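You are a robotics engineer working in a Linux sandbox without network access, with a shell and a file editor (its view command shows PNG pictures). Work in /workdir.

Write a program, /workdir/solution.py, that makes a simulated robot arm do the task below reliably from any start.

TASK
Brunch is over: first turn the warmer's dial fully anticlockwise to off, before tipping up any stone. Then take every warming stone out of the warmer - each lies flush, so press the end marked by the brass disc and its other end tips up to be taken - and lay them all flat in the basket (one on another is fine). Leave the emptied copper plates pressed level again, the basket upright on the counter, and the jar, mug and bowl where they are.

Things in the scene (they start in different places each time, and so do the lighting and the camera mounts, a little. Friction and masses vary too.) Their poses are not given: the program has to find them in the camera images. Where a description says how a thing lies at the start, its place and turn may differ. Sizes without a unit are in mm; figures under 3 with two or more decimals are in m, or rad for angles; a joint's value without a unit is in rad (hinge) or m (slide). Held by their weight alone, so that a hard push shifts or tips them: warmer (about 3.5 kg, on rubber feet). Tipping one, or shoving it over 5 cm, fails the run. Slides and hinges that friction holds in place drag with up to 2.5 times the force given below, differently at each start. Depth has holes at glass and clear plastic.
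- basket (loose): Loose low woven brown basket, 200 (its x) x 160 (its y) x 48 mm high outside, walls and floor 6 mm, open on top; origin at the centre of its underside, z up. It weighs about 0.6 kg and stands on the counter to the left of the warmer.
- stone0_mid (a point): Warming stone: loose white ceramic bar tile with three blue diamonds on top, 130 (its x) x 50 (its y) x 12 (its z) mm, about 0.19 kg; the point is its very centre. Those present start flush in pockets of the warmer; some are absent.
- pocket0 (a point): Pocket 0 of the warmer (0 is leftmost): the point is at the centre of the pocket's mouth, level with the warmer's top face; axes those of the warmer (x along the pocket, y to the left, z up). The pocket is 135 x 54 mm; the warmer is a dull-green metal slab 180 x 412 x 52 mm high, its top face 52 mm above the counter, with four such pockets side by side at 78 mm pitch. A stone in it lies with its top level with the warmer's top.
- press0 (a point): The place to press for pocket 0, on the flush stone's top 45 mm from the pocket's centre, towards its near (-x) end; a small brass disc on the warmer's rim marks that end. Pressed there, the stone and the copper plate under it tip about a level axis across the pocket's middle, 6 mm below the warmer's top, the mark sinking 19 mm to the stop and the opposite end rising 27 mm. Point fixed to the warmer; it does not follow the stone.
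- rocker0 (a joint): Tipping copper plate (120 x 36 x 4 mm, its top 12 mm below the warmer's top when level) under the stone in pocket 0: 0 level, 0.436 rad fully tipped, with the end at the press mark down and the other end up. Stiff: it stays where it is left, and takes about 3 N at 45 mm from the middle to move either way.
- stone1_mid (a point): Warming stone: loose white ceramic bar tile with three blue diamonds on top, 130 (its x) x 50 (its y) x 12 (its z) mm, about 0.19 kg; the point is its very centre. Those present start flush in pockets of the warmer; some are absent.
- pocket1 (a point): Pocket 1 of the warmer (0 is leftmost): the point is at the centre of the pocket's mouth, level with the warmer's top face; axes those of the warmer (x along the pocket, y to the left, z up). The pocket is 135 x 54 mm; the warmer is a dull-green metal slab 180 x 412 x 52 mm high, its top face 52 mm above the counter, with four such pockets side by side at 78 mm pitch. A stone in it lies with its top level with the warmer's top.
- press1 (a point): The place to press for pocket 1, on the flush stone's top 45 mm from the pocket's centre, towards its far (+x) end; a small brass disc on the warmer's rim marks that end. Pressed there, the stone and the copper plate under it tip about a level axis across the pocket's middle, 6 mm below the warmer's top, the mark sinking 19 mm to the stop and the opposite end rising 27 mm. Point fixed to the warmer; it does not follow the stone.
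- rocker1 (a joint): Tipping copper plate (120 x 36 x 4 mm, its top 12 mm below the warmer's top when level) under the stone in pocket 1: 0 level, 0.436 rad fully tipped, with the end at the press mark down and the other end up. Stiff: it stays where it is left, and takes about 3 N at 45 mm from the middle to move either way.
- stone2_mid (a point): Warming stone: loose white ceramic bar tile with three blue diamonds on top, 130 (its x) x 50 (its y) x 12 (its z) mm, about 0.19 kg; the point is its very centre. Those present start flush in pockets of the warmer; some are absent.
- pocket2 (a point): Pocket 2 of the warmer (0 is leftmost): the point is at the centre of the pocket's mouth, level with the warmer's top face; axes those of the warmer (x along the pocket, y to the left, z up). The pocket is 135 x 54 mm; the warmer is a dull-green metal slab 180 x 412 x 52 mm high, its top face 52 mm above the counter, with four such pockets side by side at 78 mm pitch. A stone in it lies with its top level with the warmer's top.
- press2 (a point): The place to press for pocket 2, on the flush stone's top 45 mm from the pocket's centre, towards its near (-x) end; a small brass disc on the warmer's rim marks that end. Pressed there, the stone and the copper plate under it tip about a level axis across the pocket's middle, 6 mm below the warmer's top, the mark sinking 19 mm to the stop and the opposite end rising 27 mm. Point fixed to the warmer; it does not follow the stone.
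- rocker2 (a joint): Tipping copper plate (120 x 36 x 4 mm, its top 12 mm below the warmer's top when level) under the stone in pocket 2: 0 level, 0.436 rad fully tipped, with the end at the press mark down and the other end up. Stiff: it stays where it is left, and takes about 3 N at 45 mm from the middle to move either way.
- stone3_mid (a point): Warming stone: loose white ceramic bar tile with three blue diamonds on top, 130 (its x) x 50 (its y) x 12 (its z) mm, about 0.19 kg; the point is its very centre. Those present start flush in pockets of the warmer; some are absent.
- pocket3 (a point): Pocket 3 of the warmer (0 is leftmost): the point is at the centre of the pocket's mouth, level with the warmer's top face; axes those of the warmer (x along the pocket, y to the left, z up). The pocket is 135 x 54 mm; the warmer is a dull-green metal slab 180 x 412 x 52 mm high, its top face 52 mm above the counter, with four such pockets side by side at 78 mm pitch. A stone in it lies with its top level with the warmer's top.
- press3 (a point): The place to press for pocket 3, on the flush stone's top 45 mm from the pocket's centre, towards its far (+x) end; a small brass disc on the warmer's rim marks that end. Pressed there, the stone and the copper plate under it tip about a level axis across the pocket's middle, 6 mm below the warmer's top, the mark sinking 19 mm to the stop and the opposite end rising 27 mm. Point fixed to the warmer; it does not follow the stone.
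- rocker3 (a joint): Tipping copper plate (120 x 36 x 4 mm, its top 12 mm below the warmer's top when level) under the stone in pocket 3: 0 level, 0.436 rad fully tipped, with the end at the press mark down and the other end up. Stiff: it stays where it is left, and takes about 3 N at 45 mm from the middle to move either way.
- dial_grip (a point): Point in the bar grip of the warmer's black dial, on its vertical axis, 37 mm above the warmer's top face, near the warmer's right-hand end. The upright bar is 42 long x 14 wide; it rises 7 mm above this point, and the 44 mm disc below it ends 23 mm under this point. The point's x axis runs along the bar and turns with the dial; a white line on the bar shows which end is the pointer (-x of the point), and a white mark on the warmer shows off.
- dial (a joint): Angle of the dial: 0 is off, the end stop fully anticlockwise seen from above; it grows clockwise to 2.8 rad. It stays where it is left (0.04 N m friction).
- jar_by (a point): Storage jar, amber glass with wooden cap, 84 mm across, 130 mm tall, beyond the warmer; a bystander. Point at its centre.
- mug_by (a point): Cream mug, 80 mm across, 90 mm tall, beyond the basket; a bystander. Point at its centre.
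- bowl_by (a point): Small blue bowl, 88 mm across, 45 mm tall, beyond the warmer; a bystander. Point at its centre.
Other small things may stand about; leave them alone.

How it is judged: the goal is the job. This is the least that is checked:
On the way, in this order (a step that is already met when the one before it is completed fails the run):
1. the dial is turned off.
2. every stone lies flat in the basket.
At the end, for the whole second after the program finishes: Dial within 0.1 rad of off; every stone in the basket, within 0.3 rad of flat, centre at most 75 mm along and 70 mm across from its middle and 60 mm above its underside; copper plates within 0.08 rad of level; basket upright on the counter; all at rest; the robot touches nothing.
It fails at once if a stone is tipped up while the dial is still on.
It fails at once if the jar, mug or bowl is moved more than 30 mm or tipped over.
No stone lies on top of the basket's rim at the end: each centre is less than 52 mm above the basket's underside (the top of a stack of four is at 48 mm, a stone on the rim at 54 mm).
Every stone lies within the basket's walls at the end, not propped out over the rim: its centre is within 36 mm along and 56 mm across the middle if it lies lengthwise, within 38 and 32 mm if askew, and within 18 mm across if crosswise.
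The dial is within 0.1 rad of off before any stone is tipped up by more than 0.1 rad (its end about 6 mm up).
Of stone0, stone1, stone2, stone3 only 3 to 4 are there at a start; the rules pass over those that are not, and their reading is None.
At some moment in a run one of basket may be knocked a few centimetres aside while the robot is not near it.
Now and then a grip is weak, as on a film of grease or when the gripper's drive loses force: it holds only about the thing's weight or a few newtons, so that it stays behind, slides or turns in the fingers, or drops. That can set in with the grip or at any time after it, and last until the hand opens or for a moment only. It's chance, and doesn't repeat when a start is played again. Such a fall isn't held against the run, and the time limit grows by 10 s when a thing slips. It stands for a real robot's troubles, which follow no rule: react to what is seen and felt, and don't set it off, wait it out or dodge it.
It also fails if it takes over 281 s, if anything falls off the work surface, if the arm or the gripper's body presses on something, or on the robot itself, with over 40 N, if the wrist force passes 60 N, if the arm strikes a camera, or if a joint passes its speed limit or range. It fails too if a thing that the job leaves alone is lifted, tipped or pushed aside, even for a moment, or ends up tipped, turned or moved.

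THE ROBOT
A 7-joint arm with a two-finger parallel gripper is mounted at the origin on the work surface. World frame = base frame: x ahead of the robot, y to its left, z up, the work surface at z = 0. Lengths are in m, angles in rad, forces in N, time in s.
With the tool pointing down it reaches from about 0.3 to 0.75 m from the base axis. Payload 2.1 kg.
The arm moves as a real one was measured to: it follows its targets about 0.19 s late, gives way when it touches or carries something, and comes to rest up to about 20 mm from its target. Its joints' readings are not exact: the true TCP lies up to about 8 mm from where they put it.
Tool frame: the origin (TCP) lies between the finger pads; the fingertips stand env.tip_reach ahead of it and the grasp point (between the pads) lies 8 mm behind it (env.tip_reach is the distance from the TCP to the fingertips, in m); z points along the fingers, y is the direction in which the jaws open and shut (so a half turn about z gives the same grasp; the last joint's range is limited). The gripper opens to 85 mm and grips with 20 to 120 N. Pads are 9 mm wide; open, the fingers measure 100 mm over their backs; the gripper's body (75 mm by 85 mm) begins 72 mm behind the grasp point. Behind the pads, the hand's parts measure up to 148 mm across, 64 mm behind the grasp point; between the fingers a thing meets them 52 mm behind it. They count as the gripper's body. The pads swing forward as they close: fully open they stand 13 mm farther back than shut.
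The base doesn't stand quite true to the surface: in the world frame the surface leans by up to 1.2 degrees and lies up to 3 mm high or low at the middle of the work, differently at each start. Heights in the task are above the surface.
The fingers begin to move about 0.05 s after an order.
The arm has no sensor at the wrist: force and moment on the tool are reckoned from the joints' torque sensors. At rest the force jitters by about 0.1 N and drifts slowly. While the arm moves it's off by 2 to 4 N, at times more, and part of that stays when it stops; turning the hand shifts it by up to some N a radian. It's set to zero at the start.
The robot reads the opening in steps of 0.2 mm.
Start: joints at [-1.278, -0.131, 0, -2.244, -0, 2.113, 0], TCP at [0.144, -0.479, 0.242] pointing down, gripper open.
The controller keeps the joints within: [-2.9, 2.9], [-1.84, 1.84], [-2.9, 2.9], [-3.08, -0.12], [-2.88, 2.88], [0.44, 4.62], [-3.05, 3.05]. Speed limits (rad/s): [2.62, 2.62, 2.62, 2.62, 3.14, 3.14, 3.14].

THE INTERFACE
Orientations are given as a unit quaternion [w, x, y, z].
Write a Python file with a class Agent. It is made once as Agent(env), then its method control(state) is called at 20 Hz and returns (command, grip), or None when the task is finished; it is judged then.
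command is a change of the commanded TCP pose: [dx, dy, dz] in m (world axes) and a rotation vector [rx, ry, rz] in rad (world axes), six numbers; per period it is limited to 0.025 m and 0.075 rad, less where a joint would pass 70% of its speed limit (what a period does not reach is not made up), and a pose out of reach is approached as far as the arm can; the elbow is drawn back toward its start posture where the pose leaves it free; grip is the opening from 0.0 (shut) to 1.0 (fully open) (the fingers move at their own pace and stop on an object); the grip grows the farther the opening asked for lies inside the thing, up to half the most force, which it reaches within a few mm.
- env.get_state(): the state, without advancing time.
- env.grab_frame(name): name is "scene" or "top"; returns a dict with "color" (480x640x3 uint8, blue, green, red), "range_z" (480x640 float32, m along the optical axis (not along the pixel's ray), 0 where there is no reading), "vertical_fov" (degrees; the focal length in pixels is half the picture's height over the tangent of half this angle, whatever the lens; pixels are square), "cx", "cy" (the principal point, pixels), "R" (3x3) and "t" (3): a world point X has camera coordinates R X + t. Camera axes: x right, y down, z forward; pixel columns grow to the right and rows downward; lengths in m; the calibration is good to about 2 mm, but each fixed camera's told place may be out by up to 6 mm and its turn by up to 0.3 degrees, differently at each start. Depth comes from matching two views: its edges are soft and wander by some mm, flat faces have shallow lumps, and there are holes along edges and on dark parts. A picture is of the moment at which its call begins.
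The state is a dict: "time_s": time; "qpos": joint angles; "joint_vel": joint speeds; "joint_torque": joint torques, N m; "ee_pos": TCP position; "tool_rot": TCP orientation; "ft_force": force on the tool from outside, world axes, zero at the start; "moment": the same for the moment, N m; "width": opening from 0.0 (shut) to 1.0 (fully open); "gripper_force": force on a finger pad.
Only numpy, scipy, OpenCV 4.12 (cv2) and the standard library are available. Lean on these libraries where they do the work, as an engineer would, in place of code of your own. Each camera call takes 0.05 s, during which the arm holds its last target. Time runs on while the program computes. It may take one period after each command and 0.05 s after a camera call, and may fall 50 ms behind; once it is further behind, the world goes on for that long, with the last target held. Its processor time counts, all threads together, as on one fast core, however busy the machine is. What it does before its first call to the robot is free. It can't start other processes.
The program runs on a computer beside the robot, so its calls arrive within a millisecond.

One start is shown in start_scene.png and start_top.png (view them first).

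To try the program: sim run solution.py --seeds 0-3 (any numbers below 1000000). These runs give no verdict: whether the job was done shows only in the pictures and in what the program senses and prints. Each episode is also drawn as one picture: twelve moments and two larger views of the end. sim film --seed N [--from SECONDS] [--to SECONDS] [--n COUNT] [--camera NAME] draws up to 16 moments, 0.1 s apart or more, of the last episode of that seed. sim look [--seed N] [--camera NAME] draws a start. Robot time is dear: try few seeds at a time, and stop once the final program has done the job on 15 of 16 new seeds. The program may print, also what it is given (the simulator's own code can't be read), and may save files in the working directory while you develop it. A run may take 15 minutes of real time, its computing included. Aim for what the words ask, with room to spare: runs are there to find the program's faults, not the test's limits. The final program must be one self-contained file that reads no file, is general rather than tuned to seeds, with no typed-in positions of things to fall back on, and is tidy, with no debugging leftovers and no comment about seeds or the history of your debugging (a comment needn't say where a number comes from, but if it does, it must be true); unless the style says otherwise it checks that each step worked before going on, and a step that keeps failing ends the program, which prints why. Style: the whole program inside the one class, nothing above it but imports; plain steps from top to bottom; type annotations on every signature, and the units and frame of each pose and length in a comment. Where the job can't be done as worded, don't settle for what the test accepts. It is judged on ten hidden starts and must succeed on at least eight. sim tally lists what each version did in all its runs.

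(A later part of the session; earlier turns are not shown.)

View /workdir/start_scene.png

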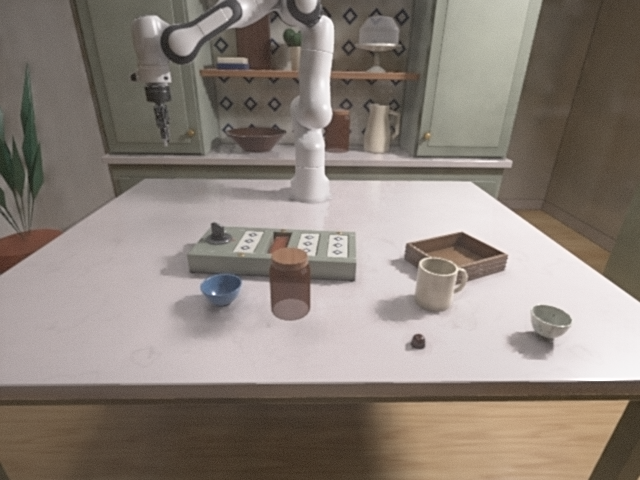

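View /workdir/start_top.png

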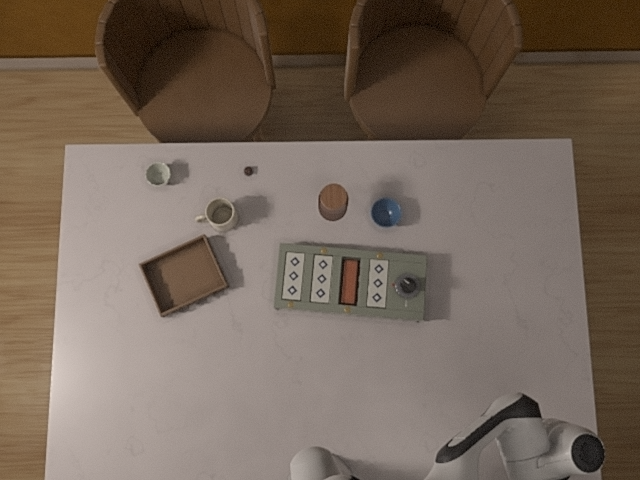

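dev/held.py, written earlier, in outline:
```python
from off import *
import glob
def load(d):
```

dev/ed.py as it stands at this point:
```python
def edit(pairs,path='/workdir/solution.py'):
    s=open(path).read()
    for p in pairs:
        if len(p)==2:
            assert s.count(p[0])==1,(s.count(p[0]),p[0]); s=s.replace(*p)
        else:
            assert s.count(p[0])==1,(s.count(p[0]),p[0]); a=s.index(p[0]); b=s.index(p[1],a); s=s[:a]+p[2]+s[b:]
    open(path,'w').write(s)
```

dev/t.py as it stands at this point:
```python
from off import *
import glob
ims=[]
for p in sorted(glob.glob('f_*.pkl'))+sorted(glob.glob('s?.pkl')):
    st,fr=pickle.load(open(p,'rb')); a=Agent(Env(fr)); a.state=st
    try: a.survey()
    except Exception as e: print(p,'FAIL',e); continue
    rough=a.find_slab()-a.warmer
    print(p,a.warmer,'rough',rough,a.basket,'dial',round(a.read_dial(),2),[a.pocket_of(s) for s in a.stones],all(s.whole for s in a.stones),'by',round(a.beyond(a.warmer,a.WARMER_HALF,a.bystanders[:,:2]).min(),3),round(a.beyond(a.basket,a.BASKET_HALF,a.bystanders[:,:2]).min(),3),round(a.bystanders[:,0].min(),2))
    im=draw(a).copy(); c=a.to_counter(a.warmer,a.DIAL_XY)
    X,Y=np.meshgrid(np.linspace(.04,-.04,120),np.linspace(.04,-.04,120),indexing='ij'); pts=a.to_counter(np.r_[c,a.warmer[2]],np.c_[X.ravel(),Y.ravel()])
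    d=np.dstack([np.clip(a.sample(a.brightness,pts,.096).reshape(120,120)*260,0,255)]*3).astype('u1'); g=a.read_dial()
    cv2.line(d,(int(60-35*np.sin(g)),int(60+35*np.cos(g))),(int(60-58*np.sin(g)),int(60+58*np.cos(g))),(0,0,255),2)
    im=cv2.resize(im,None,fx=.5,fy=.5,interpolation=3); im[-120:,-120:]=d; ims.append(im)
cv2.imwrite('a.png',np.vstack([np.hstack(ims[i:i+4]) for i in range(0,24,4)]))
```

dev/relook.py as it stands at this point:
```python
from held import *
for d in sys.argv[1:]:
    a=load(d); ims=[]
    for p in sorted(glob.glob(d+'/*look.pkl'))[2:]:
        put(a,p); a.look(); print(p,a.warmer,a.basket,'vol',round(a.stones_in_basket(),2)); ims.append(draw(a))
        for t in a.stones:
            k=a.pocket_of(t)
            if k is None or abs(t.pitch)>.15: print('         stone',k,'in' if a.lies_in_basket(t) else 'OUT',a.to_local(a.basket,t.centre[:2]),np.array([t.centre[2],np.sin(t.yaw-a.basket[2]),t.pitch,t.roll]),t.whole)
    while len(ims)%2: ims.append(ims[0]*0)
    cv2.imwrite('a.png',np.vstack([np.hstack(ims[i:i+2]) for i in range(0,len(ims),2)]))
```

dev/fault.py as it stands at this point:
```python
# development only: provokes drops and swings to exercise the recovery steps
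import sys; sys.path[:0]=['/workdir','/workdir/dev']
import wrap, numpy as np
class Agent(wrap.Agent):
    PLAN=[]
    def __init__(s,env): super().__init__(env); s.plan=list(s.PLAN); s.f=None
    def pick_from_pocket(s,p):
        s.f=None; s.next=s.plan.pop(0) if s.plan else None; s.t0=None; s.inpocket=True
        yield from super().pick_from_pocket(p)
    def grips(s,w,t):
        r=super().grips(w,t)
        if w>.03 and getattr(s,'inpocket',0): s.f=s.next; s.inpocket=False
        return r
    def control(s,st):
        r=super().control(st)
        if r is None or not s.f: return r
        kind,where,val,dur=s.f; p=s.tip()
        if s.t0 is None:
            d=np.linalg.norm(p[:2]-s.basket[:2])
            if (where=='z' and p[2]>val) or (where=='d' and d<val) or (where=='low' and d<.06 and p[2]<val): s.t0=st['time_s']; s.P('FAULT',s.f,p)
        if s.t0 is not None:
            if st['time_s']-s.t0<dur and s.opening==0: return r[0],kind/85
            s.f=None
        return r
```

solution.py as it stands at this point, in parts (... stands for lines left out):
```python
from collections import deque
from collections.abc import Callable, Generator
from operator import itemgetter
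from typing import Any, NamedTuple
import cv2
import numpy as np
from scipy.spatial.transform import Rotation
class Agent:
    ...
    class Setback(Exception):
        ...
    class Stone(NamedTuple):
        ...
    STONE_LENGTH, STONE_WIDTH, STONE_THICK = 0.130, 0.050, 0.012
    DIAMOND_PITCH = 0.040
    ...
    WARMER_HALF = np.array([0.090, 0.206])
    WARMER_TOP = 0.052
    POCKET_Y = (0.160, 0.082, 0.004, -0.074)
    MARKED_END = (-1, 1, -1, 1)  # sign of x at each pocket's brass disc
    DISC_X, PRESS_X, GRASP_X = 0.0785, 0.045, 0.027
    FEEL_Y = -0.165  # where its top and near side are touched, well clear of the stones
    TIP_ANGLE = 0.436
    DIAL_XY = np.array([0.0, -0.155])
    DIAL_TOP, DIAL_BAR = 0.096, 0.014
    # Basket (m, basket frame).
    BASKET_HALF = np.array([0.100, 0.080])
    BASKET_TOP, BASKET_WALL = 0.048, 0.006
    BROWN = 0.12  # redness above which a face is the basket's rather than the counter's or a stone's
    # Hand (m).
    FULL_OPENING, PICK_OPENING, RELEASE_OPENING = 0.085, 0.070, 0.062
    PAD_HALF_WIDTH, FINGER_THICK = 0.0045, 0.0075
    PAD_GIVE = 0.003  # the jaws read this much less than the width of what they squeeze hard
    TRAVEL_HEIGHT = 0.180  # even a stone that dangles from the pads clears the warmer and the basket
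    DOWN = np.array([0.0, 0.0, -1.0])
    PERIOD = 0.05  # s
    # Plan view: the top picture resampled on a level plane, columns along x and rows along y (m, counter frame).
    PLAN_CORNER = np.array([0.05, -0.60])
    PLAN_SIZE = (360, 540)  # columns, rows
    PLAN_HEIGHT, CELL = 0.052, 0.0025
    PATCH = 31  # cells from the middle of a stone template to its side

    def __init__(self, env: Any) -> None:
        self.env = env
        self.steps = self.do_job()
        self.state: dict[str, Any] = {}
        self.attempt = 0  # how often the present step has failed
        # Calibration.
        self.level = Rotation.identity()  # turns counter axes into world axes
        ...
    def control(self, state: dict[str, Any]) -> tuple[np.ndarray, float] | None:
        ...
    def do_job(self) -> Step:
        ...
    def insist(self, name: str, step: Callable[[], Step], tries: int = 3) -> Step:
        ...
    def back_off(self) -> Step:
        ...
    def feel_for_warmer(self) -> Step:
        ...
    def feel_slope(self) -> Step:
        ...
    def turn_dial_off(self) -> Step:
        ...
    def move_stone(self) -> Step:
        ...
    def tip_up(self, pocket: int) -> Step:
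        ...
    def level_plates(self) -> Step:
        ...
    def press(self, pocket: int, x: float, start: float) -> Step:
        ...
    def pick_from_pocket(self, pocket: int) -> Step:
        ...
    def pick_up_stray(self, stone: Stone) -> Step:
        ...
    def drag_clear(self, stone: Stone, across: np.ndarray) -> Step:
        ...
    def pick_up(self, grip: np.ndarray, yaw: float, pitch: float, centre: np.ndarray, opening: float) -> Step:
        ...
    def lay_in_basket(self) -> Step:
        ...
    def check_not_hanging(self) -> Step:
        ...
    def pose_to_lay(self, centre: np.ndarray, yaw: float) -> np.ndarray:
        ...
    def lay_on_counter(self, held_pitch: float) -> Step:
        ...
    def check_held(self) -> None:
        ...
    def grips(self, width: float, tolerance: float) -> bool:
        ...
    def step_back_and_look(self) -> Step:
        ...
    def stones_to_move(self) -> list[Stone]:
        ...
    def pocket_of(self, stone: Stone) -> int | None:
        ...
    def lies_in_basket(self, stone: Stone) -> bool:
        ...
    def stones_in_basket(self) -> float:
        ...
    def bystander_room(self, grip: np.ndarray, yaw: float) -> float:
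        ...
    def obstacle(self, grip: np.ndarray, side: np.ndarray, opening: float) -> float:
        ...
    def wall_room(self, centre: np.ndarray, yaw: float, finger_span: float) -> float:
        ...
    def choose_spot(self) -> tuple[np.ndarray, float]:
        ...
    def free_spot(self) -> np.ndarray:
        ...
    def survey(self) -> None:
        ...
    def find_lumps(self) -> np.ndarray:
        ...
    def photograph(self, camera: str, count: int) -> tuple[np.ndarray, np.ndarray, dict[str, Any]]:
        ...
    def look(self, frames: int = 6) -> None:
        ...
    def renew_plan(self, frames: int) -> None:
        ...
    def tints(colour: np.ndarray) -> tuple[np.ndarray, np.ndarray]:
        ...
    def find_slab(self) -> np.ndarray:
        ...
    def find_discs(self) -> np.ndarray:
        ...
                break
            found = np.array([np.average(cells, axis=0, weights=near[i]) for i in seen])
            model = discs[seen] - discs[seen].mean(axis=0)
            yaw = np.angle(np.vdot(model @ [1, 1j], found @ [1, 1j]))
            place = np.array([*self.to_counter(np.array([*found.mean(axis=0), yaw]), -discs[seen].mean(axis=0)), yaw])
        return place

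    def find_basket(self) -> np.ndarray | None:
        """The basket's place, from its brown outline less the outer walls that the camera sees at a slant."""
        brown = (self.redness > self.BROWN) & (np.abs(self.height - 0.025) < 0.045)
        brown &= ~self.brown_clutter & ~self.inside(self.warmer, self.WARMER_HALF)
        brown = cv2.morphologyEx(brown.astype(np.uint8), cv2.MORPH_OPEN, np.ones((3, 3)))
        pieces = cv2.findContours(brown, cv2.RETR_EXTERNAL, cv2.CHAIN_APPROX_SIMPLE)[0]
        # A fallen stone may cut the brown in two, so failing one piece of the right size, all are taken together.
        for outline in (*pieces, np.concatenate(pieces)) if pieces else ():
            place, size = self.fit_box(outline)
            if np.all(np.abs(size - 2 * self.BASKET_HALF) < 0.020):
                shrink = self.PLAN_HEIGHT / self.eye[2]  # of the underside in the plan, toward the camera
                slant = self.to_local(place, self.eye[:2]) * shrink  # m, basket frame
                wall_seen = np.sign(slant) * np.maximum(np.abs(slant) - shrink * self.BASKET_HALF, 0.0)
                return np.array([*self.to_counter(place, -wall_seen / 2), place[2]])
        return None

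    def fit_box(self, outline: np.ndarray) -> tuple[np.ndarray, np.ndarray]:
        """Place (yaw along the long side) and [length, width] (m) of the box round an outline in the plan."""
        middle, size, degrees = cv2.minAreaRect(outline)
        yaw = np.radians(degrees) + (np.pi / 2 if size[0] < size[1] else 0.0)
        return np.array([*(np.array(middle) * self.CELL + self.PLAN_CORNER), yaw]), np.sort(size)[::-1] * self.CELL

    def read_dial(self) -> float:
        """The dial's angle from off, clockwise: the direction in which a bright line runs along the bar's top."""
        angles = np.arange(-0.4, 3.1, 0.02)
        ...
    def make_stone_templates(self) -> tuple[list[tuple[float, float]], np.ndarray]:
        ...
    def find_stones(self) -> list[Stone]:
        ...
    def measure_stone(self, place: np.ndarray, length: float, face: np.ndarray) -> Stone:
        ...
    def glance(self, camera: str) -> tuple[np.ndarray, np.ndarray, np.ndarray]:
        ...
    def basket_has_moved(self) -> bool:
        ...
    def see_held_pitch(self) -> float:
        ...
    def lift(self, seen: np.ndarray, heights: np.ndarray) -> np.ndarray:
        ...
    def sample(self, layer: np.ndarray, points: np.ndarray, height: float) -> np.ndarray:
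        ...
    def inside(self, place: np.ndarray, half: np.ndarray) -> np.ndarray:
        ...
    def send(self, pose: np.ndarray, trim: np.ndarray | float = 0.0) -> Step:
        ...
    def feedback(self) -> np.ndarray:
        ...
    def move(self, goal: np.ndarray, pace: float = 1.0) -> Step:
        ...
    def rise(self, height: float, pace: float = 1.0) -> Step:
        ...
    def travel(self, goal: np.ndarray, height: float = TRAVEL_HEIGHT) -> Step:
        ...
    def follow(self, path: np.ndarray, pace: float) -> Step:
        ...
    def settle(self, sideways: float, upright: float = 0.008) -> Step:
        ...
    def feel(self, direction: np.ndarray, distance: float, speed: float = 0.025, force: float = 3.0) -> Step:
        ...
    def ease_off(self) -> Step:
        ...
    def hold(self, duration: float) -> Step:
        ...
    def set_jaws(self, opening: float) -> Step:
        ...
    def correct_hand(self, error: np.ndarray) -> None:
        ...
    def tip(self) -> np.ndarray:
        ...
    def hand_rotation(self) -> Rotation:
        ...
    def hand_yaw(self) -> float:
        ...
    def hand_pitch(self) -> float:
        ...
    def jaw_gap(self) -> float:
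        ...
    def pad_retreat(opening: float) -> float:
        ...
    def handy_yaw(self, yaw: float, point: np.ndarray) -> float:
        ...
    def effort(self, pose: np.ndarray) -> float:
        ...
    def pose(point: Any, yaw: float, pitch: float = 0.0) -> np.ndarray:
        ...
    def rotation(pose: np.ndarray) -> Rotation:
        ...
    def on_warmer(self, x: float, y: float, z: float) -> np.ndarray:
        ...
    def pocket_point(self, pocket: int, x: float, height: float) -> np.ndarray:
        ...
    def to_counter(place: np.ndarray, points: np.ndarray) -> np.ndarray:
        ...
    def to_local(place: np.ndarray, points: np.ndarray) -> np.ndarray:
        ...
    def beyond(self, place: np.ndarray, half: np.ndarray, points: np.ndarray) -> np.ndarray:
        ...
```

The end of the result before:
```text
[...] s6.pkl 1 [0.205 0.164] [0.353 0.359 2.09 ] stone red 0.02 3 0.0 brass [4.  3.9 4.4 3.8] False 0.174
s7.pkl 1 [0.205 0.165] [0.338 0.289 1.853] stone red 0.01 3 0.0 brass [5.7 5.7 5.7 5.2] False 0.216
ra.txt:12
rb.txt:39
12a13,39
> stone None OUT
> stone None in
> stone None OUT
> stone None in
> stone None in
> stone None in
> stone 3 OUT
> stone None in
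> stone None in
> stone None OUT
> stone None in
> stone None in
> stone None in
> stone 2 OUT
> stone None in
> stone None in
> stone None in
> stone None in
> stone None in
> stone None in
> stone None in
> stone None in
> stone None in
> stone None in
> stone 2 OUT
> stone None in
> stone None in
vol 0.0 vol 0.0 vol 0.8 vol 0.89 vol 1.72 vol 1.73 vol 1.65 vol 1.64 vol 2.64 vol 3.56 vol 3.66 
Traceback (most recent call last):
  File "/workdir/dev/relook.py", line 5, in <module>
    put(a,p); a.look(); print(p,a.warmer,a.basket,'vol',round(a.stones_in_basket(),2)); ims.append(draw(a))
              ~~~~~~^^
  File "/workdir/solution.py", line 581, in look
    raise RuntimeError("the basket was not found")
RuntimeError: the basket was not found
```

```bash
cd /workdir/dev && cat > t5.py <<'E'
from held import *
a=load('r280596'); put(a,'r280596/02_look.pkl'); a.renew_plan(6)
c=((np.array([.63,.21])-a.PLAN_CORNER)/a.CELL).astype(int)
im=np.dstack([np.clip(a.redness*500+40,0,255)]*3).astype('u1'); im[(a.redness>.12)&(a.redness<.2),0]=0; im[a.brown_clutter,1]//=2
im=cv2.resize(im,None,fx=4,fy=4,interpolation=0)
cv2.imwrite('a.png',im[c[1]*4-360:c[1]*4+360,c[0]*4-360:c[0]*4+360])
E
python3 t5.py
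```

View /workdir/dev/a.png

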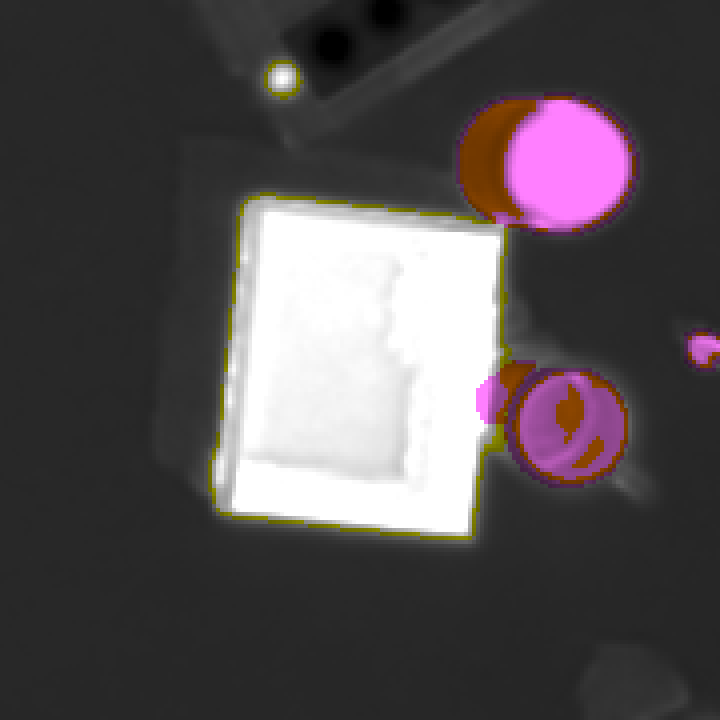

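```bash
cd /workdir/dev && python3 - <<'E'
from ed import edit
edit([
("    BROWN = 0.12  # redness above which a face is the basket's rather than the counter's or a stone's\n","    BROWN = 0.14  # redness above which a face is brown, not white or grey\n"),
("    def find_basket(self)","    def fit_box(",'''    def find_basket(self) -> np.ndarray | None:
        """The basket's place, from the brown outline that is most nearly a box of its size."""
        free = (np.abs(self.height - 0.025) < 0.045) & ~self.brown_clutter & ~self.inside(self.warmer, self.WARMER_HALF)
        shrink = self.PLAN_HEIGHT / self.eye[2]  # of the underside in the plan, toward the camera
        fits = [(0.030, None)]  # the misfit (m) and the place
        for share in (0.6, 1.0, 1.4, 2.0):  # glare pales the brown, and a cream mug may stand against it
            brown = (free & (self.redness > share * self.BROWN)).astype(np.uint8)
            brown = cv2.morphologyEx(brown, cv2.MORPH_OPEN, np.ones((3, 3)))
            pieces = cv2.findContours(brown, cv2.RETR_EXTERNAL, cv2.CHAIN_APPROX_SIMPLE)[0]
            for outline in (*pieces, np.concatenate(pieces)) if pieces else ():  # a fallen stone may cut it in two
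                place, size = self.fit_box(outline)
                slant = self.to_local(place, self.eye[:2]) * shrink  # m, basket frame
                wall_seen = np.sign(slant) * np.maximum(np.abs(slant) - shrink * self.BASKET_HALF, 0.0)  # m, outside
                unfilled = size.prod() - cv2.contourArea(cv2.convexHull(outline)) * self.CELL ** 2  # m^2
                misfit = np.abs(size - 2 * self.BASKET_HALF - np.abs(wall_seen)).sum() + unfilled / self.BASKET_HALF.sum()
                fits.append((misfit, np.array([*self.to_counter(place, -wall_seen / 2), place[2]])))
        print('   ',np.array([(f[0],*f[1]) for f in fits[1:] if f[0]<.08]).round(3).tolist())
        return min(fits, key=itemgetter(0))[1]

'''),
])
E
python3 t.py | cut -c1-200 | awk 'NR%3!=1' | sed 's/rough.*\] \[/[/' | cut -c1-220;  python3 relook.py r280596 | grep -v stone
```

```text
    [[0.013, 0.52, 0.39, 2.795], [0.007, 0.52, 0.39, 2.795], [0.007, 0.52, 0.39, 2.795], [0.009, 0.521, 0.39, 2.795], [0.009, 0.521, 0.39, 2.795], [0.019, 0.519, 0.39, 2.793], [0.019, 0.519, 0.39, 2.7
f_124923.pkl [ 0.546 -0.184 -0.273] [0.52  0.39  2.795] dial 2.02 [2, 1, 0, 3] True by 0.037 0.045 0.67
    [[0.017, 0.528, 0.385, 1.736], [0.007, 0.528, 0.385, 1.736], [0.007, 0.528, 0.385, 1.736], [0.008, 0.528, 0.384, 1.736], [0.008, 0.528, 0.384, 1.736], [0.017, 0.528, 0.384, 1.736], [0.017, 0.528, 
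f_125758.pkl [ 0.64  -0.18  -0.337] [0.528 0.385 1.736] dial 2.1 [3, 0, 1, 2] True by 0.04 0.025 0.65
    [[0.012, 0.508, 0.346, 1.872], [0.004, 0.508, 0.346, 1.872], [0.004, 0.508, 0.346, 1.872], [0.007, 0.508, 0.345, 1.877], [0.007, 0.508, 0.345, 1.877], [0.013, 0.508, 0.345, 1.872], [0.013, 0.508, 
f_131522.pkl [ 0.551 -0.178 -0.057] [0.508 0.346 1.872] dial 2.04 [1, 2, 3, 0] True by 0.027 0.048 0.66
    [[0.006, 0.512, 0.382, 0.405], [0.006, 0.512, 0.382, 0.405], [0.007, 0.512, 0.382, 0.405], [0.007, 0.512, 0.382, 0.405], [0.016, 0.512, 0.382, 0.405], [0.016, 0.512, 0.382, 0.405], [0.073, 0.519, 
f_136537.pkl [ 0.576 -0.092 -0.372] [0.512 0.382 0.405] dial 2.42 [0, 3, 2, 1] True by 0.025 0.096 0.67
    [[0.008, 0.334, 0.313, 1.064], [0.006, 0.334, 0.313, 1.068], [0.006, 0.334, 0.313, 1.068], [0.009, 0.334, 0.313, 1.07], [0.009, 0.334, 0.313, 1.07], [0.019, 0.334, 0.313, 1.066], [0.019, 0.334, 0.
f_140779.pkl [ 0.636 -0.065 -0.131] [0.334 0.313 1.068] dial 1.92 [0, 2, 1, 3] True by 0.045 0.259 0.7
    [[0.014, 0.471, 0.385, 2.214], [0.006, 0.471, 0.384, 2.214], [0.006, 0.471, 0.384, 2.214], [0.005, 0.471, 0.384, 2.214], [0.005, 0.471, 0.384, 2.214], [0.013, 0.471, 0.384, 2.214], [0.013, 0.471, 
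f_171513.pkl [ 0.55  -0.223  0.34 ] [0.471 0.384 2.214] dial 1.78 [0, 1, 3] True by 0.114 0.124 0.69
    [[0.01, 0.428, 0.387, 0.744], [0.005, 0.428, 0.387, 0.745], [0.005, 0.428, 0.387, 0.745], [0.011, 0.428, 0.387, 0.751], [0.011, 0.428, 0.387, 0.751], [0.03, 0.426, 0.389, 0.738]]
f_197874.pkl [ 0.548 -0.19  -0.262] [0.428 0.387 0.745] dial 1.76 [3, 0, 1] True by 0.043 0.212 0.68
    [[0.015, 0.435, 0.314, 2.655], [0.005, 0.435, 0.314, 2.652], [0.005, 0.435, 0.314, 2.652], [0.005, 0.435, 0.314, 2.65], [0.005, 0.435, 0.314, 2.65], [0.012, 0.434, 0.314, 2.649], [0.012, 0.434, 0.
f_220251.pkl [ 0.569 -0.103 -0.12 ] [0.435 0.314 2.65 ] dial 1.8 [0, 2, 3, 1] True by 0.059 0.133 0.7
    [[0.024, 0.554, 0.41, 2.447], [0.009, 0.554, 0.412, 2.437], [0.009, 0.554, 0.412, 2.437], [0.006, 0.554, 0.412, 2.443], [0.006, 0.554, 0.412, 2.443], [0.018, 0.553, 0.414, 2.439], [0.018, 0.553, 0
f_222088.pkl [ 0.53  -0.222 -0.283] [0.554 0.412 2.443] dial 1.72 [2, 0, 3] True by 0.107 0.119 0.69
    [[0.014, 0.44, 0.237, 1.536], [0.005, 0.44, 0.237, 1.541], [0.005, 0.44, 0.237, 1.541], [0.005, 0.44, 0.237, 1.535], [0.005, 0.44, 0.237, 1.535], [0.014, 0.44, 0.238, 1.531], [0.014, 0.44, 0.238, 
f_239881.pkl [ 0.44  -0.265 -0.37 ] [0.44  0.237 1.535] dial 1.86 [0, 1, 2, 3] True by 0.093 0.121 0.64
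    [[0.006, 0.533, 0.364, 1.537], [0.007, 0.532, 0.364, 1.536], [0.007, 0.532, 0.364, 1.536], [0.013, 0.532, 0.363, 1.537], [0.013, 0.532, 0.363, 1.537], [0.025, 0.531, 0.363, 1.54], [0.025, 0.531, 0
f_294211.pkl [ 0.541 -0.001  0.009] [0.533 0.364 1.537] dial 1.84 [0, 1, 2] True by 0.059 0.049 0.66
    [[0.015, 0.486, 0.356, 2.799], [0.007, 0.485, 0.356, 2.801], [0.007, 0.485, 0.356, 2.801], [0.008, 0.485, 0.356, 2.795], [0.008, 0.485, 0.356, 2.795], [0.021, 0.483, 0.357, 2.799], [0.021, 0.483, 
f_324474.pkl [ 0.5   -0.083 -0.165] [0.485 0.356 2.801] dial 2.0 [1, 3, 2, 0] True by 0.12 0.103 0.68
    [[0.011, 0.53, 0.451, 0.37], [0.006, 0.53, 0.451, 0.374], [0.006, 0.53, 0.451, 0.374], [0.021, 0.529, 0.452, 0.395], [0.016, 0.529, 0.451, 0.384]]
f_366675.pkl [ 0.617 -0.066  0.458] [0.53  0.451 0.374] dial 1.68 [1, 3, 0] True by 0.038 0.089 0.69
    [[0.013, 0.435, 0.441, 0.176], [0.006, 0.435, 0.441, 0.184], [0.006, 0.435, 0.441, 0.184], [0.006, 0.435, 0.441, 0.18], [0.006, 0.435, 0.441, 0.18], [0.014, 0.435, 0.441, 0.183], [0.014, 0.435, 0.
f_368129.pkl [ 0.575 -0.106  0.038] [0.435 0.441 0.18 ] dial 1.86 [0, 2, 3, 1] True by 0.025 0.15 0.69
    [[0.016, 0.391, 0.456, 1.201], [0.008, 0.392, 0.457, 1.205], [0.008, 0.392, 0.457, 1.205], [0.008, 0.391, 0.457, 1.207], [0.008, 0.391, 0.457, 1.207], [0.018, 0.389, 0.458, 1.215], [0.018, 0.389, 
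f_38333.pkl [ 0.49  -0.133 -0.058] [0.392 0.457 1.205] dial 2.14 [2, 1, 0, 3] True by 0.115 0.285 0.71
    [[0.01, 0.506, 0.371, 1.816], [0.005, 0.506, 0.371, 1.816], [0.005, 0.506, 0.371, 1.816], [0.009, 0.506, 0.37, 1.816], [0.009, 0.506, 0.37, 1.816], [0.018, 0.505, 0.37, 1.816], [0.018, 0.505, 0.37
f_414592.pkl [ 0.474 -0.11   0.01 ] [0.506 0.371 1.816] dial 2.16 [0, 1, 3, 2] True by 0.158 0.035 0.64
    [[0.014, 0.515, 0.474, 2.653], [0.006, 0.515, 0.474, 2.652], [0.006, 0.515, 0.474, 2.652], [0.011, 0.515, 0.474, 2.652], [0.011, 0.515, 0.474, 2.652], [0.022, 0.513, 0.475, 2.654], [0.022, 0.513, 
f_426994.pkl [ 0.584 -0.199 -0.112] [0.515 0.474 2.652] dial 1.96 [3, 1, 2, 0] True by 0.057 0.147 0.69
    [[0.007, 0.562, 0.323, 1.627], [0.007, 0.562, 0.323, 1.628], [0.007, 0.562, 0.323, 1.628], [0.014, 0.562, 0.323, 1.633], [0.014, 0.562, 0.323, 1.633], [0.038, 0.565, 0.326, 1.633]]
f_446896.pkl [ 0.574 -0.054 -0.014] [0.562 0.323 1.627] dial 2.32 [1, 3, 0] True by 0.038 0.043 0.69
    [[0.018, 0.449, 0.36, 1.907], [0.009, 0.449, 0.36, 1.909], [0.009, 0.449, 0.36, 1.909], [0.006, 0.449, 0.36, 1.907], [0.006, 0.449, 0.36, 1.907], [0.012, 0.449, 0.36, 1.91], [0.012, 0.449, 0.36, 1
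f_451470.pkl [ 0.544 -0.137  0.334] [0.449 0.36  1.907] dial 2.6 [2, 1, 3] True by 0.08 0.076 0.65
    [[0.008, 0.522, 0.44, 0.545], [0.006, 0.522, 0.44, 0.549], [0.006, 0.522, 0.44, 0.549], [0.011, 0.522, 0.439, 0.546], [0.011, 0.522, 0.439, 0.546], [0.02, 0.522, 0.439, 0.546], [0.02, 0.522, 0.439
f_463497.pkl [ 0.562 -0.126 -0.15 ] [0.522 0.44  0.549] dial 2.42 [1, 3, 0] True by 0.074 0.116 0.67
    [[0.012, 0.53, 0.268, 0.652], [0.005, 0.53, 0.268, 0.658], [0.005, 0.53, 0.268, 0.658], [0.016, 0.53, 0.268, 0.653], [0.016, 0.53, 0.268, 0.653], [0.079, 0.522, 0.263, 0.644], [0.038, 0.532, 0.271
f_467628.pkl [ 0.495 -0.249 -0.103] [0.53  0.268 0.658] dial 1.88 [2, 1, 3, 0] True by 0.096 0.036 0.7
    [[0.011, 0.479, 0.345, 0.616], [0.005, 0.479, 0.345, 0.616], [0.005, 0.479, 0.345, 0.616], [0.011, 0.479, 0.345, 0.617], [0.011, 0.479, 0.345, 0.617], [0.039, 0.483, 0.345, 0.675], [0.029, 0.481, 
f_488065.pkl [ 0.57  -0.176  0.25 ] [0.479 0.345 0.616] dial 2.6 [2, 0, 1, 3] True by 0.045 0.081 0.65
    [[0.014, 0.376, 0.322, 0.757], [0.007, 0.376, 0.322, 0.762], [0.007, 0.376, 0.322, 0.762], [0.009, 0.376, 0.321, 0.761], [0.007, 0.376, 0.321, 0.761], [0.02, 0.375, 0.322, 0.774], [0.02, 0.375, 0.
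f_520043.pkl [ 0.632 -0.185 -0.226] [0.376 0.322 0.762] dial 2.52 [0, 1, 3, 2] True by 0.059 0.128 0.68
    [[0.017, 0.524, 0.479, 1.816], [0.007, 0.523, 0.479, 1.822], [0.007, 0.523, 0.479, 1.822], [0.009, 0.524, 0.479, 1.816], [0.009, 0.524, 0.479, 1.816], [0.019, 0.523, 0.48, 1.831], [0.017, 0.523, 0
f_648037.pkl [ 0.477 -0.172  0.091] [0.523 0.479 1.822] dial 2.06 [3, 1, 2] True by 0.134 0.04 0.65
    [[0.007, 0.518, 0.388, 1.601], [0.007, 0.518, 0.388, 1.601], [0.006, 0.517, 0.388, 1.605], [0.006, 0.517, 0.388, 1.605], [0.011, 0.517, 0.388, 1.603], [0.011, 0.517, 0.388, 1.603], [0.023, 0.518, 
s0.pkl [ 0.486 -0.107 -0.455] [0.517 0.388 1.605] dial 1.88 [0, 1, 2, 3] True by 0.108 0.066 0.67
    [[0.006, 0.521, 0.411, 1.54], [0.006, 0.52, 0.411, 1.544], [0.006, 0.52, 0.411, 1.544], [0.009, 0.52, 0.411, 1.537], [0.009, 0.52, 0.411, 1.537], [0.015, 0.52, 0.411, 1.544], [0.015, 0.52, 0.411, 
s1.pkl [ 0.598 -0.142  0.268] [0.521 0.411 1.54 ] dial 2.6 [0, 2, 1, 3] True by 0.038 0.06 0.66
    [[0.013, 0.349, 0.395, 0.087], [0.006, 0.349, 0.394, 0.087], [0.006, 0.349, 0.394, 0.087], [0.006, 0.349, 0.394, 0.093], [0.006, 0.349, 0.394, 0.093], [0.014, 0.35, 0.394, 0.091], [0.014, 0.35, 0.
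s2.pkl [ 0.54  -0.203 -0.555] [0.349 0.394 0.093] dial 1.94 [1, 0, 2, 3] True by 0.062 0.235 0.69
    [[0.014, 0.379, 0.46, 1.789], [0.007, 0.379, 0.461, 1.789], [0.007, 0.379, 0.461, 1.789], [0.008, 0.379, 0.46, 1.787], [0.008, 0.379, 0.46, 1.787], [0.015, 0.379, 0.46, 1.784], [0.015, 0.379, 0.46
s3.pkl [ 0.512 -0.232  0.033] [0.379 0.461 1.789] dial 2.22 [0, 2, 3] True by 0.097 0.161 0.67
    [[0.014, 0.448, 0.336, 2.726], [0.007, 0.447, 0.337, 2.726], [0.007, 0.447, 0.337, 2.726], [0.007, 0.447, 0.337, 2.725], [0.007, 0.447, 0.337, 2.725], [0.014, 0.447, 0.337, 2.723], [0.014, 0.447, 
s4.pkl [ 0.57  -0.038 -0.176] [0.447 0.337 2.725] dial 2.46 [0, 1, 3, 2] True by 0.047 0.167 0.7
    [[0.027, 0.575, 0.228, 1.676], [0.017, 0.575, 0.227, 1.673], [0.017, 0.575, 0.227, 1.673], [0.012, 0.574, 0.227, 1.676], [0.012, 0.574, 0.227, 1.676], [0.014, 0.571, 0.227, 1.67], [0.014, 0.571, 0
s5.pkl [ 0.558 -0.147 -0.565] [0.574 0.227 1.676] dial 1.9 [0, 1, 3] True by 0.045 0.035 0.7
    [[0.007, 0.354, 0.359, 2.09], [0.004, 0.353, 0.359, 2.09], [0.004, 0.353, 0.359, 2.09], [0.009, 0.353, 0.359, 2.09], [0.009, 0.353, 0.359, 2.09], [0.02, 0.353, 0.359, 2.09], [0.02, 0.353, 0.359, 2
s6.pkl [ 0.479 -0.069  0.017] [0.353 0.359 2.09 ] dial 2.1 [2, 1, 0] True by 0.126 0.17 0.69
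    [[0.014, 0.337, 0.289, 1.849], [0.005, 0.338, 0.289, 1.853], [0.005, 0.338, 0.289, 1.853], [0.005, 0.338, 0.289, 1.849], [0.005, 0.338, 0.289, 1.849], [0.015, 0.338, 0.289, 1.853], [0.015, 0.338, 
s7.pkl [ 0.638 -0.111 -0.033] [0.338 0.289 1.853] dial 1.76 [0, 1, 3] True by 0.031 0.203 0.65
    [[0.027, 0.575, 0.228, 1.676], [0.017, 0.575, 0.227, 1.668], [0.011, 0.574, 0.228, 1.676], [0.014, 0.571, 0.227, 1.67]]
    [[0.027, 0.575, 0.228, 1.676], [0.017, 0.575, 0.227, 1.668], [0.017, 0.575, 0.227, 1.668], [0.012, 0.574, 0.228, 1.676], [0.012, 0.574, 0.228, 1.676], [0.014, 0.571, 0.227, 1.676], [0.014, 0.571, 0.227, 1.676]]
    [[0.063, 0.644, 0.214, 1.681], [0.063, 0.644, 0.214, 1.681], [0.023, 0.635, 0.212, 1.679], [0.023, 0.635, 0.212, 1.679], [0.013, 0.632, 0.212, 1.681], [0.013, 0.632, 0.212, 1.681], [0.013, 0.631, 0.212, 1.681], [0.013, 0.631, 0.212, 1.681]]
r280596/02_look.pkl [ 0.558 -0.147 -0.566] [0.632 0.212 1.681] vol 0.0
    [[0.062, 0.644, 0.214, 1.681], [0.062, 0.644, 0.214, 1.681], [0.023, 0.635, 0.212, 1.679], [0.023, 0.635, 0.212, 1.679], [0.012, 0.632, 0.212, 1.686], [0.012, 0.632, 0.212, 1.686], [0.013, 0.631, 0.212, 1.681], [0.013, 0.631, 0.212, 1.681]]
r280596/04_look.pkl [ 0.558 -0.147 -0.565] [0.632 0.212 1.686] vol 0.0
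    [[0.063, 0.644, 0.214, 1.684], [0.063, 0.644, 0.214, 1.684], [0.023, 0.635, 0.212, 1.681], [0.023, 0.635, 0.212, 1.681], [0.009, 0.631, 0.212, 1.681], [0.009, 0.631, 0.212, 1.681], [0.013, 0.631, 0.212, 1.681], [0.013, 0.631, 0.212, 1.681]]
r280596/07_look.pkl [ 0.558 -0.147 -0.564] [0.631 0.212 1.681] vol 0.77
    [[0.064, 0.644, 0.214, 1.681], [0.064, 0.644, 0.214, 1.681], [0.021, 0.634, 0.214, 1.672], [0.021, 0.634, 0.214, 1.672], [0.009, 0.631, 0.213, 1.681], [0.009, 0.631, 0.213, 1.681], [0.017, 0.631, 0.214, 1.688], [0.015, 0.631, 0.214, 1.681]]
r280596/08_look.pkl [ 0.558 -0.147 -0.565] [0.631 0.213 1.681] vol 3.32
    [[0.064, 0.644, 0.214, 1.678], [0.064, 0.644, 0.214, 1.678], [0.022, 0.634, 0.213, 1.674], [0.022, 0.634, 0.213, 1.674], [0.008, 0.631, 0.213, 1.681], [0.008, 0.631, 0.213, 1.681], [0.013, 0.631, 0.214, 1.681], [0.013, 0.631, 0.214, 1.681]]
r280596/09_look.pkl [ 0.558 -0.147 -0.565] [0.631 0.213 1.681] vol 0.93
    [[0.064, 0.644, 0.214, 1.679], [0.064, 0.644, 0.214, 1.679], [0.022, 0.634, 0.214, 1.679], [0.022, 0.634, 0.214, 1.679], [0.009, 0.631, 0.213, 1.685], [0.009, 0.631, 0.213, 1.685], [0.013, 0.631, 0.214, 1.681], [0.013, 0.631, 0.214, 1.681]]
r280596/12_look.pkl [ 0.558 -0.147 -0.565] [0.631 0.213 1.685] vol 1.77
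    [[0.064, 0.644, 0.214, 1.678], [0.064, 0.644, 0.214, 1.678], [0.022, 0.634, 0.213, 1.678], [0.022, 0.634, 0.213, 1.678], [0.009, 0.631, 0.213, 1.681], [0.009, 0.631, 0.213, 1.681], [0.013, 0.631, 0.214, 1.679], [0.013, 0.631, 0.214, 1.679]]
r280596/13_look.pkl [ 0.558 -0.147 -0.564] [0.631 0.213 1.681] vol 1.75
    [[0.064, 0.644, 0.214, 1.679], [0.064, 0.644, 0.214, 1.679], [0.021, 0.634, 0.214, 1.679], [0.021, 0.634, 0.214, 1.679], [0.009, 0.631, 0.213, 1.681], [0.009, 0.631, 0.213, 1.681], [0.014, 0.631, 0.214, 1.679], [0.014, 0.631, 0.214, 1.679]]
r280596/16_look.pkl [ 0.558 -0.147 -0.564] [0.631 0.213 1.681] vol 3.07
    [[0.064, 0.644, 0.214, 1.681], [0.064, 0.644, 0.214, 1.681], [0.021, 0.634, 0.214, 1.679], [0.021, 0.634, 0.214, 1.679], [0.008, 0.631, 0.213, 1.681], [0.008, 0.631, 0.213, 1.681], [0.014, 0.631, 0.214, 1.681], [0.014, 0.631, 0.214, 1.681]]
r280596/17_look.pkl [ 0.558 -0.147 -0.566] [0.631 0.213 1.681] vol 3.09
```

```bash
cd /workdir/dev && python3 - <<'E'
from ed import edit
edit([
("        print('   ',np.array([(f[0],*f[1]) for f in fits[1:] if f[0]<.08]).round(3).tolist())\n",""),
("""                misfit = np.abs(size - 2 * self.BASKET_HALF - np.abs(wall_seen)).sum() + unfilled / self.BASKET_HALF.sum()
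""","""                misfit = np.abs(size - 2 * self.BASKET_HALF - np.abs(wall_seen)).sum() + unfilled / size.mean()
"""),
])
E
cat > t6.py <<'E'
from held import *
for d,ps in (('r280596',['04','07','08','12']),('r85525',['11','21','27']),('r461058',['03','07'])):
  a=load(d)
  for p in ps:
    put(a,f'{d}/{p}_look.pkl'); a.look(); ref=[s for s in a.stones if a.pocket_of(s) is None]
    for f in a.env.fr['top']:
        m=np.zeros((480,640),'u1'); F=240/np.tan(np.radians(f['vertical_fov'])/2)
        for s in ref:
            q=a.to_counter(np.r_[s.centre[:2],s.yaw],np.array([.060,.019])*[[1,1],[1,-1],[-1,-1],[-1,1]]); X=a.level.apply(np.c_[q,np.full(4,s.centre[2]+.006)])+a.counter_origin
            c=X@f['R'].T+f['t']; cv2.fillConvexPoly(m,np.round(c[:,:2]/c[:,2:]*F+[f['cx'],f['cy']]).astype('i4'),1)
        f['color']=f['color'].copy(); f['color'][m>0]=cv2.morphologyEx(f['color'],cv2.MORPH_CLOSE,np.ones((11,11)))[m>0]
    a.look(); print(d,p)
    for tag,L in (('ref',ref),('blank',[s for s in a.stones if a.pocket_of(s) is None])):
        for s in L: print('  ',tag,s.centre,np.array([s.yaw%np.pi,s.pitch,s.roll]),s.whole,a.lies_in_basket(s))
E
python3 t6.py; python3 t.py | grep -c True; python3 relook.py r85525 r280596 r461058 r254090 r31709 > ra.txt; diff <(grep -o "stone \S* \S*" ra.txt) <(grep -o "stone \S* \S*" rb.txt); awk 'length>120' ../solution.py
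```

```text
r280596 04
   ref [0.428 0.109 0.004] [ 1.711  0.01  -0.017] True False
   blank [0.431 0.109 0.004] [1.713 0.029 0.011] True False
r280596 07
   ref [0.629 0.213 0.011] [ 1.672 -0.018 -0.038] True True
   blank [0.629 0.213 0.011] [ 1.671 -0.02  -0.035] True True
r280596 08
   ref [0.606 0.172 0.038] [ 1.634 -0.215 -0.23 ] True False
   blank [0.627 0.211 0.023] [ 1.624 -0.252  0.518] True False
r280596 12
   ref [0.63  0.215 0.022] [ 1.675 -0.004 -0.014] True True
   blank [0.629 0.215 0.023] [ 1.674 -0.006 -0.035] True True
r85525 11
   ref [0.446 0.339 0.012] [ 2.686 -0.01  -0.024] True True
   ref [0.227 0.412 0.004] [ 2.681 -0.034  0.036] True False
   blank [0.446 0.339 0.012] [ 2.685 -0.011 -0.013] True True
   blank [0.229 0.411 0.005] [ 2.683 -0.025  0.03 ] True False
r85525 21
   ref [0.445 0.337 0.022] [ 2.728  0.026 -0.088] True True
   ref [0.375 0.145 0.006] [2.724 0.011 0.016] True False
   blank [0.445 0.337 0.023] [ 2.763  0.027 -0.091] True True
   blank [0.375 0.145 0.005] [ 2.689  0.018 -0.004] True False
r85525 27
   ref [0.447 0.335 0.046] [ 2.687 -0.004  0.001] True True
   blank [0.448 0.335 0.045] [ 2.724  0.008 -0.029] True True
r461058 03
   ref [0.556 0.173 0.005] [ 2.898  0.006 -0.001] True False
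   blank [0.556 0.173 0.005] [ 2.827 -0.007  0.017] True False
r461058 07
   ref [0.498 0.382 0.023] [ 1.603 -0.02  -0.057] True True
   blank [0.498 0.379 0.024] [ 1.637 -0.024 -0.047] True True
32
```

```bash
cd /workdir && cat > dev/f3.py <<'E'
import sys; sys.path[:0]=['/workdir','/workdir/dev']
import fault, numpy as np
class Agent(fault.Agent):
    PLAN=[None,None,(60,'d',.24,.5)]
    k=0; forced=False
    def choose_spot(s):
        c,y=super().choose_spot()
        if c[2]>.018 and s.k==0:
            s.k=1; c=c+np.array([-np.sin(y),np.cos(y),0])*.030; s.P('OFFSET')
        return c,y
    def pick_up_stray(s,st):
        if not s.forced and s.beyond(s.basket,s.BASKET_HALF,st.centre[:2])>0:
            s.forced=True; s.P('FORCED DRAG',st.centre); yield from s.drag_clear(st,np.array([-np.sin(st.yaw),np.cos(st.yaw),0.])); raise s.Setback('dragged')
        yield from super().pick_up_stray(st)
    def drag_clear(s,st,a): s.P('drag',st.centre); yield from super().drag_clear(st,a)
E
sim run dev/f3.py --seeds 7 2>&1 | tail -90
```

```text
seed 7: ran (147.68 s, 1.03 s of it while the program computed)
  peaks (forces smoothed over 0.04 s; joint_speed as a share of its limit): {'wrist_N': 21.72, 'joint_speed': 0.43}
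  printed:
    /workdir/dev/r212819
       0.0 LOOK 1 w [ 0.638 -0.111 -0.034] b [0.338 0.289 1.853] dial 1.76 vol 0.0 berr [0. 0.]
       6.6 hand_error [0.    0.    3.074]
      10.3 hand_error [-4.302  0.146  3.074]
      14.4 hand_error [-4.389 -2.417  3.074]
      25.9 LOOK 2 w [ 0.638 -0.11  -0.035] b [0.287 0.304 1.853] dial -0.02 vol 0.0 berr [0. 0.]
      31.6 slope -0.001064192922869714
      35.5 press 0 -0.045 23.0
      42.4 held pitch -0.015 gap 0.0463 F 62.4
      50.5 LOOK 5 w [ 0.638 -0.111 -0.033] b [0.287 0.304 1.855] dial 0.02 vol 0.79 berr [0. 0.]
             stone None in [0.004 0.009] [ 0.011 -0.04  -0.009  0.041] True
      57.3 press 1 0.045 20.3
      62.4 OFFSET
      64.5 held pitch -0.095 gap 0.0458 F 63.1
      72.8 LOOK 8 w [ 0.638 -0.111 -0.033] b [0.287 0.304 1.849] dial 0.02 vol 2.11 berr [-0.006  0.001]
             stone None in [0.003 0.03 ] [ 0.023 -0.033  0.025 -0.038] True
      79.6 press 3 0.045 22.1
      85.9 FAULT (60, 'd', 0.24, 0.5) [0.468 0.166 0.173]
    Setback at 87 s in moving a stone: the stone is not in the jaws, which are 9 mm apart
      89.7 LOOK 9 w [ 0.638 -0.111 -0.033] b [0.282 0.305 1.806] dial 0.02 vol 2.05 berr [-0.004  0.003]
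             stone None in [0.003 0.027] [ 0.023 -0.026  0.02  -0.055] True
             stone None OUT [-0.062 -0.199] [ 0.007 -0.689 -0.014  0.006] True
      89.7 FORCED DRAG [0.49  0.291 0.007]
      89.7 drag [0.49  0.291 0.007]
    Setback at 98 s in moving a stone: dragged
     101.8 LOOK 10 w [ 0.638 -0.111 -0.033] b [0.282 0.304 1.802] dial 0.02 vol 2.09 berr [-0.004  0.003]
             stone None in [0.003 0.027] [ 0.023 -0.021  0.038 -0.04 ] True
             stone None OUT [-0.052 -0.175] [ 0.007 -0.685 -0.039  0.005] True
     113.6 LOOK 11 w [ 0.638 -0.111 -0.033] b [0.282 0.305 1.805] dial 0.02 vol 2.12 berr [-0.004  0.003]
             stone None in [0.003 0.027] [ 0.023 -0.024 -0.005 -0.024] True
     117.0 held pitch 0.023 gap 0.0463 F 65.6
     125.3 LOOK 14 w [ 0.638 -0.111 -0.033] b [0.282 0.305 1.8  ] dial 0.02 vol 3.28 berr [-0.004  0.003]
             stone None in [-0.015  0.026] [ 0.034  0.016  0.038 -0.101] True
     132.0 press 0 0.045 12.4
     135.7 press 1 -0.045 12.4
     139.7 press 2 0.045 12.6
     143.8 press 3 -0.045 12.6
     145.8 LOOK 15 w [ 0.638 -0.111 -0.035] b [0.282 0.305 1.805] dial 0.02 vol 3.36 berr [-0.004 -0.006]
             stone None in [-0.015  0.026] [ 0.035  0.01  -0.005 -0.103] True
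    Done at 146 s
seed 7 drawn, picture: /workdir/pics/film_44_7.png
1 run
```

View /workdir/pics/film_44_7.png

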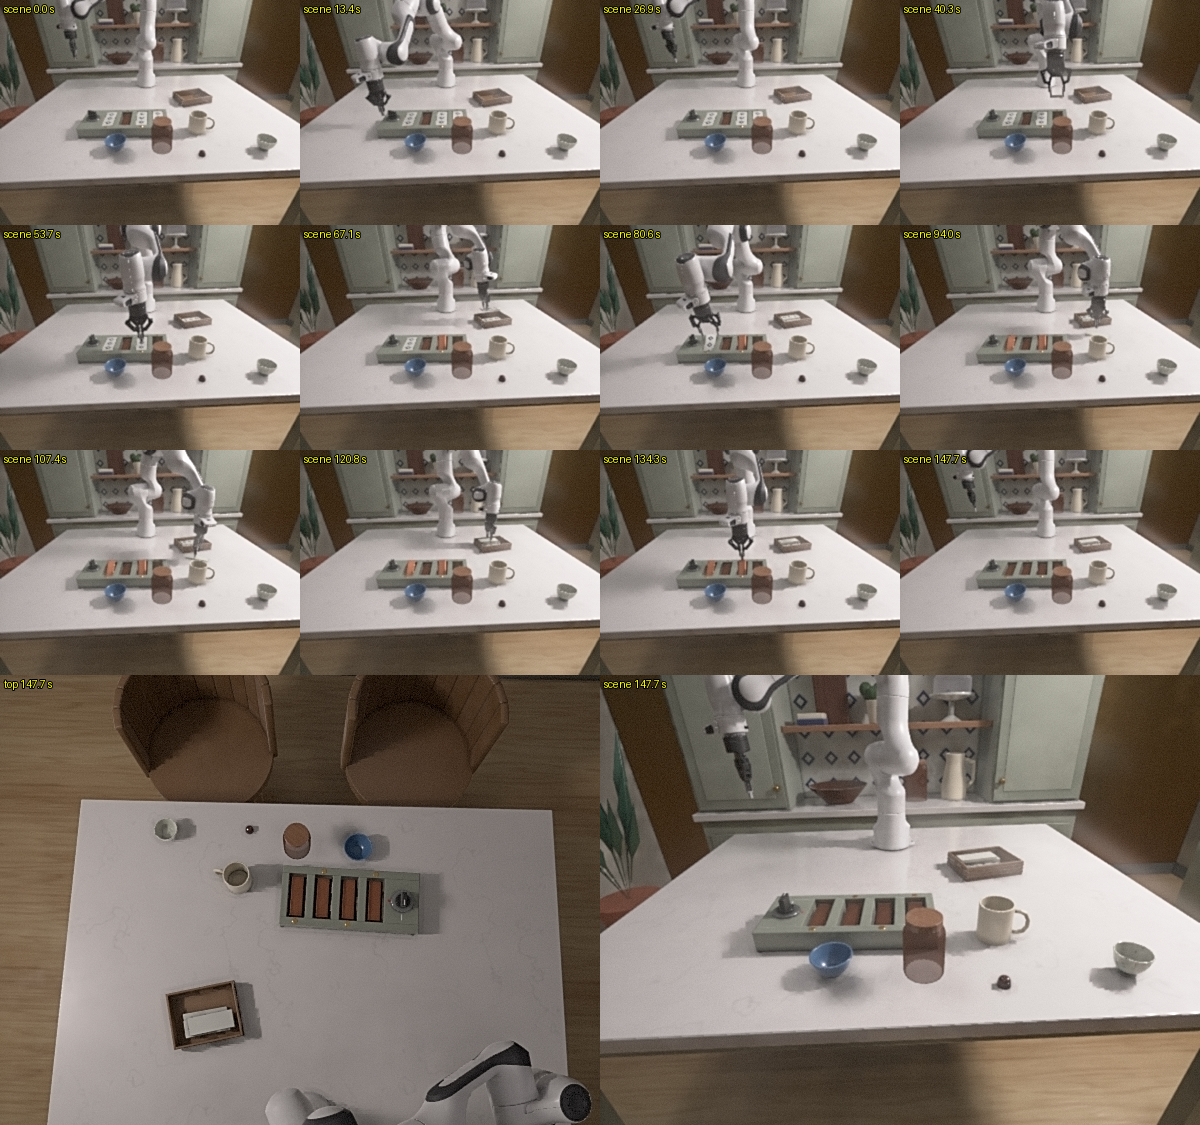

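```bash
cd /workdir/dev && python3 - <<'E'
from ed import edit
edit([
("    BROWN = 0.14  # redness above which a face is brown, not white or grey\n",""),
("    PATCH = 31  # cells from the middle of a stone template to its side\n","    PATCH = 31  # cells from the middle of a stone template to its side\n    BROWN = 0.14  # the redness above which a face is brown, not white or grey\n"),
])
E
cd ..; python3 -m pyflakes solution.py 2>&1 | head; grep -n -i "seed\|debug\|todo" solution.py; sim run solution.py --seeds 200-203 2>&1 | tail -60
```

```text
seed 200: ran (118.07 s, 0.37 s of it while the program computed)
  peaks (forces smoothed over 0.04 s; joint_speed as a share of its limit): {'wrist_N': 22.03, 'joint_speed': 0.55}
  printed:
    Done at 116 s
seed 201: ran (116.97 s, 0.42 s of it while the program computed)
  peaks (forces smoothed over 0.04 s; joint_speed as a share of its limit): {'wrist_N': 22.06, 'joint_speed': 0.45}
  printed:
    Done at 115 s
seed 202: ran (134.72 s, 0.47 s of it while the program computed)
  peaks (forces smoothed over 0.04 s; joint_speed as a share of its limit): {'wrist_N': 21.52, 'joint_speed': 0.43}
  printed:
    Done at 133 s
seed 203: ran (141.96 s, 0.51 s of it while the program computed)
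  peaks (forces smoothed over 0.04 s; joint_speed as a share of its limit): {'wrist_N': 22.3, 'joint_speed': 0.66}
  printed:
    Done at 140 s
seed 200 drawn, picture: /workdir/pics/film_48_200.png
seed 201 drawn, picture: /workdir/pics/film_48_201.png
seed 202 drawn, picture: /workdir/pics/film_48_202.png
seed 203 drawn, picture: /workdir/pics/film_48_203.png
4 run
```

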